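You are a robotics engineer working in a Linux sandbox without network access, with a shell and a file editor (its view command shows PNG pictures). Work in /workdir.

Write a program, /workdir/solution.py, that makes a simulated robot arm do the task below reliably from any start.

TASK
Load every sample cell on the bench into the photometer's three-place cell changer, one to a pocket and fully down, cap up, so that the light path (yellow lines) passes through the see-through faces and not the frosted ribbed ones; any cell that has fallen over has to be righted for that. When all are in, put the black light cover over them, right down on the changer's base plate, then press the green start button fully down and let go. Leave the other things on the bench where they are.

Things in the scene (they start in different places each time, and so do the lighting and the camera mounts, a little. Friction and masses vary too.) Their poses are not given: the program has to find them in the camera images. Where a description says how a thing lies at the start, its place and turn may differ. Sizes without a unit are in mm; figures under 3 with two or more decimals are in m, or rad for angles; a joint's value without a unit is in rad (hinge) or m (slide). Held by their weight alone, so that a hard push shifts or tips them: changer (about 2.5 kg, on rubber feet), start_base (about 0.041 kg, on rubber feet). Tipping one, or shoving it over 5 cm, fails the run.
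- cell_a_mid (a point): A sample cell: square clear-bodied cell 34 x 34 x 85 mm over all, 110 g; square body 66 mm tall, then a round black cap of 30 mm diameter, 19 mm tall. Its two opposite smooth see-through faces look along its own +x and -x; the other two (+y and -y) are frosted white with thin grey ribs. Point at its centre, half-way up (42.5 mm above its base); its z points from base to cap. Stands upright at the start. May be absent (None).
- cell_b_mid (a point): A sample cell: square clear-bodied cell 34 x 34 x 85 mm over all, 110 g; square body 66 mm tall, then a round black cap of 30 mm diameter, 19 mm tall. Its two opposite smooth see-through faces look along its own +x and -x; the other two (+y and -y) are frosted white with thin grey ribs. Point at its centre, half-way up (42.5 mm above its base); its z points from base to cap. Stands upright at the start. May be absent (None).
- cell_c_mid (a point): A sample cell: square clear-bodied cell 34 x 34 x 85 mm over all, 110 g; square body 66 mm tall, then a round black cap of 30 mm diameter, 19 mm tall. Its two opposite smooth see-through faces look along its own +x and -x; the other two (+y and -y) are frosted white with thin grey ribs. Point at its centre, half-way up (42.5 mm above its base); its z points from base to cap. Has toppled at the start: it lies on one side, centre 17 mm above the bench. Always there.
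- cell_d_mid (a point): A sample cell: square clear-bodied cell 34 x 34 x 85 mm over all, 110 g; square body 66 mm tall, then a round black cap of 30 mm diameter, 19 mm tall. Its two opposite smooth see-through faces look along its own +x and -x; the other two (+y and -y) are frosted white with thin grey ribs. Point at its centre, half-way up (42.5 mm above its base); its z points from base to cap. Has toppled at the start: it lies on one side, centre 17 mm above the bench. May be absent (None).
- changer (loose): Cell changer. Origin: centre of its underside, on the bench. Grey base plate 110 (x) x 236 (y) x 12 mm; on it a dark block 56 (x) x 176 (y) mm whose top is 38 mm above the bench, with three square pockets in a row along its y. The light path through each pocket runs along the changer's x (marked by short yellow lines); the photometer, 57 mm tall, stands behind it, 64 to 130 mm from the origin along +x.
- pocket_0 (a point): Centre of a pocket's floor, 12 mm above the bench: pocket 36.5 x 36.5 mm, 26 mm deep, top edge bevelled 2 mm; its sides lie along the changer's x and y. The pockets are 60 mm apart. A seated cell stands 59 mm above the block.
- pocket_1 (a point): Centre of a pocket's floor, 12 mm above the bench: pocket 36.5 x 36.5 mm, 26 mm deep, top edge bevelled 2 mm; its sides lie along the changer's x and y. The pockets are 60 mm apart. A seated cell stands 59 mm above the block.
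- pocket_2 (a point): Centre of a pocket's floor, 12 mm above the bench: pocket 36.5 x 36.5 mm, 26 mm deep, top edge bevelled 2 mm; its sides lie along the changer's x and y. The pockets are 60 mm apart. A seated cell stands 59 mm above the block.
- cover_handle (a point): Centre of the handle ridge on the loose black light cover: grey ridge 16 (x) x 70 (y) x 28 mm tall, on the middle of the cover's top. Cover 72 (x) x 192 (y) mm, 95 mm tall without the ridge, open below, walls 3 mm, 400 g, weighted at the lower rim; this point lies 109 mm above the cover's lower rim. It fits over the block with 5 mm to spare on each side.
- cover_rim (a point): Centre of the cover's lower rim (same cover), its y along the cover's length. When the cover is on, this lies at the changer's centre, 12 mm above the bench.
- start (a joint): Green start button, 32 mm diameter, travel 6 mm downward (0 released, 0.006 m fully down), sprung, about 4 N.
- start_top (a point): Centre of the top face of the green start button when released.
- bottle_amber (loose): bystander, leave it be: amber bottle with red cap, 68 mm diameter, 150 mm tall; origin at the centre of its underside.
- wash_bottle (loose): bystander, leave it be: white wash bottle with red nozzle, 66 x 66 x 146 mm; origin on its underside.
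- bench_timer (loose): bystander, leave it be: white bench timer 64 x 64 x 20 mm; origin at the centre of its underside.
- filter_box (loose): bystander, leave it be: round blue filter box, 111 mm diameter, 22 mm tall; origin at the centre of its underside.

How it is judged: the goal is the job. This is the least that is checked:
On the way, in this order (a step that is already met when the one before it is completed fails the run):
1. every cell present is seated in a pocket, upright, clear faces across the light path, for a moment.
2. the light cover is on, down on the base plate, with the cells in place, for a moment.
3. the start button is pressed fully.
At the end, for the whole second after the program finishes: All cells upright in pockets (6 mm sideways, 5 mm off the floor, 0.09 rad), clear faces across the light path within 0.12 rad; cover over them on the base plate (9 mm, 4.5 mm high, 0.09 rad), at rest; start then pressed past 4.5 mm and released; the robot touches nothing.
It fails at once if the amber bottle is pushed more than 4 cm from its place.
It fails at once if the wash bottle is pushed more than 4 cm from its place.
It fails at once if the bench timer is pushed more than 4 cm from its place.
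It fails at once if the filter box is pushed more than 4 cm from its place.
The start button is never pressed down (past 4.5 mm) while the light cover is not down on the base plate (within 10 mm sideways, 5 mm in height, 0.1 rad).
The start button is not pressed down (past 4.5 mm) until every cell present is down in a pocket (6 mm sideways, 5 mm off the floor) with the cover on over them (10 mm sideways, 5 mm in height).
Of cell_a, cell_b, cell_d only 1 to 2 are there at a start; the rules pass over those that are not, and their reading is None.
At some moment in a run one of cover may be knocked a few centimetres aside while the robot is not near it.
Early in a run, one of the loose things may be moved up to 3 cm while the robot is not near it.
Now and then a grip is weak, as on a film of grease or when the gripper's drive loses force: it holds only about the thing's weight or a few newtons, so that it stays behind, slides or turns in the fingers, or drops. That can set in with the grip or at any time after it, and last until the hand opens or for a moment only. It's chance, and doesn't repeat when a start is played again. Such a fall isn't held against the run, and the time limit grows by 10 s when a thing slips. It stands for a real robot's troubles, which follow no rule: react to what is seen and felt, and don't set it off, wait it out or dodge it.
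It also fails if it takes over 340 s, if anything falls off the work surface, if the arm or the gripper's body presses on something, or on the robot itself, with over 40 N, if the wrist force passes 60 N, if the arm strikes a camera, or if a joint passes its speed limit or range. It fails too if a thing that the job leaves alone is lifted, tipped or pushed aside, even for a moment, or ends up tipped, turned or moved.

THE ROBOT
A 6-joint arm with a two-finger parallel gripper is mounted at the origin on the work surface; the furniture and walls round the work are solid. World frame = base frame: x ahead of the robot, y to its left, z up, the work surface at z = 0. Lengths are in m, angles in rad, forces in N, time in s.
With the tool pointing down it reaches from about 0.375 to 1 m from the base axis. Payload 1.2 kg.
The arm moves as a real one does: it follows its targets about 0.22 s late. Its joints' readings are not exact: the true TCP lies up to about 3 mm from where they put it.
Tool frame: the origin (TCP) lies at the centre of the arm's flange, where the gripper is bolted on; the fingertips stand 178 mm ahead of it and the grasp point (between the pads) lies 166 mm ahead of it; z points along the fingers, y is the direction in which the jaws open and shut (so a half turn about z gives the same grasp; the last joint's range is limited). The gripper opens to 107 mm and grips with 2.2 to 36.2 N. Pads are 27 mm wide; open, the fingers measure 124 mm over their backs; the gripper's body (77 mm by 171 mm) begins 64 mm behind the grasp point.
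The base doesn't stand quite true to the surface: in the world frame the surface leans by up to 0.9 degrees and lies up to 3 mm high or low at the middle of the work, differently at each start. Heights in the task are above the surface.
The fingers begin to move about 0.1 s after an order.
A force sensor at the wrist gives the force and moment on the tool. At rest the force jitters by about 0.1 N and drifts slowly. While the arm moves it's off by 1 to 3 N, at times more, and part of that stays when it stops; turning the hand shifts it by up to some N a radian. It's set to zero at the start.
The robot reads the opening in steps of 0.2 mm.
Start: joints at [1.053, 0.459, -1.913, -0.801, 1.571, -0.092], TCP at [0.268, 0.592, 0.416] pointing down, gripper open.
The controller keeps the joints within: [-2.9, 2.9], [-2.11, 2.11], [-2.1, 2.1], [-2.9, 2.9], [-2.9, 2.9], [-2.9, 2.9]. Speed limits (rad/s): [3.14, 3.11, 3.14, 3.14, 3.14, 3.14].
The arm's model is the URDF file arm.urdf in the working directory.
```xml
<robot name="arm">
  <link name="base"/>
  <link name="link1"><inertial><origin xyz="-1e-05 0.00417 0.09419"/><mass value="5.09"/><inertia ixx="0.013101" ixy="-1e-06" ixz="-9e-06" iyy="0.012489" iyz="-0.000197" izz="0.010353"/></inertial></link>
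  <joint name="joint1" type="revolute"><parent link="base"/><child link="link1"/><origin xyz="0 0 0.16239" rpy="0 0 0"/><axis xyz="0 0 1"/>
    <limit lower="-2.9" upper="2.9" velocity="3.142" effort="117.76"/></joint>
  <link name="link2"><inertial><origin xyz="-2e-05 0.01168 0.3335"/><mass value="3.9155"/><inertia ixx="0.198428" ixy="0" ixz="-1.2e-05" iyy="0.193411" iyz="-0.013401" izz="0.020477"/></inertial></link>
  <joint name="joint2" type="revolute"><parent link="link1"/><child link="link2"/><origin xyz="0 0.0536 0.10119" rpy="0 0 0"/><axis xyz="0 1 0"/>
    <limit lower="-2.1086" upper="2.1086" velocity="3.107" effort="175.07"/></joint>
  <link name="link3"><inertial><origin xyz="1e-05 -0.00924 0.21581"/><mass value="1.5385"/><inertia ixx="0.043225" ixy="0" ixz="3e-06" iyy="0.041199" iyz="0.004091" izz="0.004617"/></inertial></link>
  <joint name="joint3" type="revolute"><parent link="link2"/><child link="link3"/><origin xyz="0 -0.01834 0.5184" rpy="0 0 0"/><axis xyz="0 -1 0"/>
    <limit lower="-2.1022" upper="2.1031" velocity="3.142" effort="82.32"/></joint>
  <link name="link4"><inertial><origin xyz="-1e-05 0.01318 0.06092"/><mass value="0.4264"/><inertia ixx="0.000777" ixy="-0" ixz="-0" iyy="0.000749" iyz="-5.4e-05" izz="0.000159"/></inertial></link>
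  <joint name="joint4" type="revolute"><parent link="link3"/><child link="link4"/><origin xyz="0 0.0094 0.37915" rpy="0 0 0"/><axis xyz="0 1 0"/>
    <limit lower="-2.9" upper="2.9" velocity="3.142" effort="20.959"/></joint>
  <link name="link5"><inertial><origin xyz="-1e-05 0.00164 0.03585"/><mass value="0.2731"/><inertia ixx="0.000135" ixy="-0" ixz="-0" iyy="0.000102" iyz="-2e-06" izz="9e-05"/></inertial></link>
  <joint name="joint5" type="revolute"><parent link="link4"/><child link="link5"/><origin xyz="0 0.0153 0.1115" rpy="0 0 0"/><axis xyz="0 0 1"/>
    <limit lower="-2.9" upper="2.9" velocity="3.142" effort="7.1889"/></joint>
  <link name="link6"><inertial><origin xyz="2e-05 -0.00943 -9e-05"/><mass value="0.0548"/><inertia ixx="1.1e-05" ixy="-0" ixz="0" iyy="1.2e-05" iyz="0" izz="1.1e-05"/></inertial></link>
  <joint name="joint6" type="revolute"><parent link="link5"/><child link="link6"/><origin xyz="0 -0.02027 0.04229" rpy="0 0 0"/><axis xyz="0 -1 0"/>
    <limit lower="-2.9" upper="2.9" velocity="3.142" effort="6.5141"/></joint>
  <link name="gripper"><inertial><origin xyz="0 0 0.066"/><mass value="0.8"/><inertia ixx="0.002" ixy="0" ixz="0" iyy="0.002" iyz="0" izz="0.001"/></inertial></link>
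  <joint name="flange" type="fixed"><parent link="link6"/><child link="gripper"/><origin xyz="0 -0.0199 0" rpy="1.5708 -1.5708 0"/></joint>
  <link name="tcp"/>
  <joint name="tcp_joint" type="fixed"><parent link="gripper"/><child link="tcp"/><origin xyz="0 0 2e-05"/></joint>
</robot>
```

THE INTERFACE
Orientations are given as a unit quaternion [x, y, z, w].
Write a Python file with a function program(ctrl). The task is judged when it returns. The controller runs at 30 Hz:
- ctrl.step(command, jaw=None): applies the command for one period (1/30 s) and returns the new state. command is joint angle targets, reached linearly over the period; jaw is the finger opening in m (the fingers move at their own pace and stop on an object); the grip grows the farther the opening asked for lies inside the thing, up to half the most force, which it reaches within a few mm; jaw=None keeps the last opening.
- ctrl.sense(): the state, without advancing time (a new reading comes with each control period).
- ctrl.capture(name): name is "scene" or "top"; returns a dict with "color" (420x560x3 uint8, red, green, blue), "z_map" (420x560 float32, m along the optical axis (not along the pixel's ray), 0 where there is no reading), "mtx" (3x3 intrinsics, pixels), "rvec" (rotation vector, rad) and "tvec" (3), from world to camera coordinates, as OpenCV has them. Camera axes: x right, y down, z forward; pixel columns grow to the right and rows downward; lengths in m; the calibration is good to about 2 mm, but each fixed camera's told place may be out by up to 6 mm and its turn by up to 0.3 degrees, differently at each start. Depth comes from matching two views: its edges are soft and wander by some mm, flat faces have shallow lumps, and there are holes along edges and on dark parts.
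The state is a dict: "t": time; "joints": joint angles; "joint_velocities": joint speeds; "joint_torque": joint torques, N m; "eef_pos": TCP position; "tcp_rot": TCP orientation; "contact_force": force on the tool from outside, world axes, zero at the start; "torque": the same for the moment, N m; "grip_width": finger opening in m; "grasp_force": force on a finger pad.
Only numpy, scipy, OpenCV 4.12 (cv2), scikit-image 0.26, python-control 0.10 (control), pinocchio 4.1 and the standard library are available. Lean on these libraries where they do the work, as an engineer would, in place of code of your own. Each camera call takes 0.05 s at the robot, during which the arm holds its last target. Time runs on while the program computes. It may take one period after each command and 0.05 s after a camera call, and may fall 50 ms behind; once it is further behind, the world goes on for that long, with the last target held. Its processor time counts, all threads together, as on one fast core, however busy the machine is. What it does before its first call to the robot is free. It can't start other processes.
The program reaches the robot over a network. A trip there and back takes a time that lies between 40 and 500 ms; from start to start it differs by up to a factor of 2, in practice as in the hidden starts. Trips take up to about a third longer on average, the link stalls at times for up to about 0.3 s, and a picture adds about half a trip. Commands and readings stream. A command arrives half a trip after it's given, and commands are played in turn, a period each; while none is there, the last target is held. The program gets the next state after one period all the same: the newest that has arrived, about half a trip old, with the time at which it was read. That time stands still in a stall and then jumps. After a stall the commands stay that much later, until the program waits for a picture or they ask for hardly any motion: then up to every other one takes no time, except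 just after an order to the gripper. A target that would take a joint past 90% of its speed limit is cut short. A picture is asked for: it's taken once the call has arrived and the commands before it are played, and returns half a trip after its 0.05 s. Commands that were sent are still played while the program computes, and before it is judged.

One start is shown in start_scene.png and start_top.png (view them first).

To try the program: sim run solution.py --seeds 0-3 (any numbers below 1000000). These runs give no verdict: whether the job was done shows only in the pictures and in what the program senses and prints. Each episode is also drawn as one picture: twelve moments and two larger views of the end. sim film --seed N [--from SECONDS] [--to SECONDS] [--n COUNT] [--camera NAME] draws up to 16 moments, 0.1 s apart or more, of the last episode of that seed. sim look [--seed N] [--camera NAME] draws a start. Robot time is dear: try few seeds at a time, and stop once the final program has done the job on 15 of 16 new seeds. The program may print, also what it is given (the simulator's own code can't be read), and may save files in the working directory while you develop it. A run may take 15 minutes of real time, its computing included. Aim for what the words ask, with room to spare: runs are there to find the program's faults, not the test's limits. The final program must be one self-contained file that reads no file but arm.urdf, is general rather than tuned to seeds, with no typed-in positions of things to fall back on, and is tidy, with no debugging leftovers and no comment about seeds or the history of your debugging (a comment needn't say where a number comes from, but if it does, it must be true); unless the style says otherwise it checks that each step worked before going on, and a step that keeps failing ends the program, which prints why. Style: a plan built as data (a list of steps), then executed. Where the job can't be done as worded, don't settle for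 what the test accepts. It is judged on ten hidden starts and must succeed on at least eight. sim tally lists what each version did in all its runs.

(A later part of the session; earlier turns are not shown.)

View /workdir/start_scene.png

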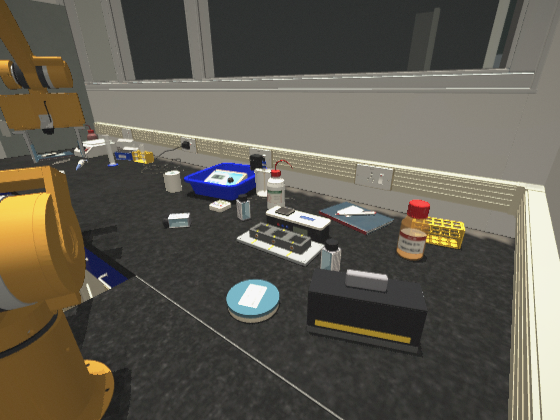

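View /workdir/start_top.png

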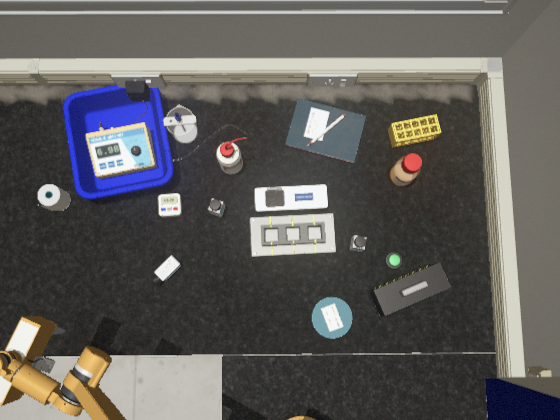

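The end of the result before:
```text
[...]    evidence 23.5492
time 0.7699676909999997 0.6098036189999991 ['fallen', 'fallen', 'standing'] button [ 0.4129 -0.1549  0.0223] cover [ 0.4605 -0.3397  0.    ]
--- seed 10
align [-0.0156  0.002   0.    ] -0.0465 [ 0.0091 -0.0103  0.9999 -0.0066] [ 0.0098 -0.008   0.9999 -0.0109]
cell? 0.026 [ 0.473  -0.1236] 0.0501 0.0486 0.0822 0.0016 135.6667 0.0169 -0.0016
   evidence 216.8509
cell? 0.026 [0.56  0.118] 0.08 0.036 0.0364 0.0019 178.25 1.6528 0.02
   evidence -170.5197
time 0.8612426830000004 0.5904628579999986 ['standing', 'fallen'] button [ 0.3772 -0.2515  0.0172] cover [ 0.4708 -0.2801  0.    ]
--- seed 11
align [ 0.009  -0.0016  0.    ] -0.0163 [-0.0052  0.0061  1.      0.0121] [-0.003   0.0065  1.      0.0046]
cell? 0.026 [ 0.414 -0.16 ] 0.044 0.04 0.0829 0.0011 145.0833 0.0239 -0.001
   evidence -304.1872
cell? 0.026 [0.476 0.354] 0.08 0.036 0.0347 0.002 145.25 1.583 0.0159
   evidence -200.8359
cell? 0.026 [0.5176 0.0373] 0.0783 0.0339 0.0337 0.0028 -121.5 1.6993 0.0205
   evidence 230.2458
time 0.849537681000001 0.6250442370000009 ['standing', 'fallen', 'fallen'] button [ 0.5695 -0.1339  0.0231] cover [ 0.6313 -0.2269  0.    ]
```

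View /workdir/pics/c.png

View /workdir/pics/c2.png

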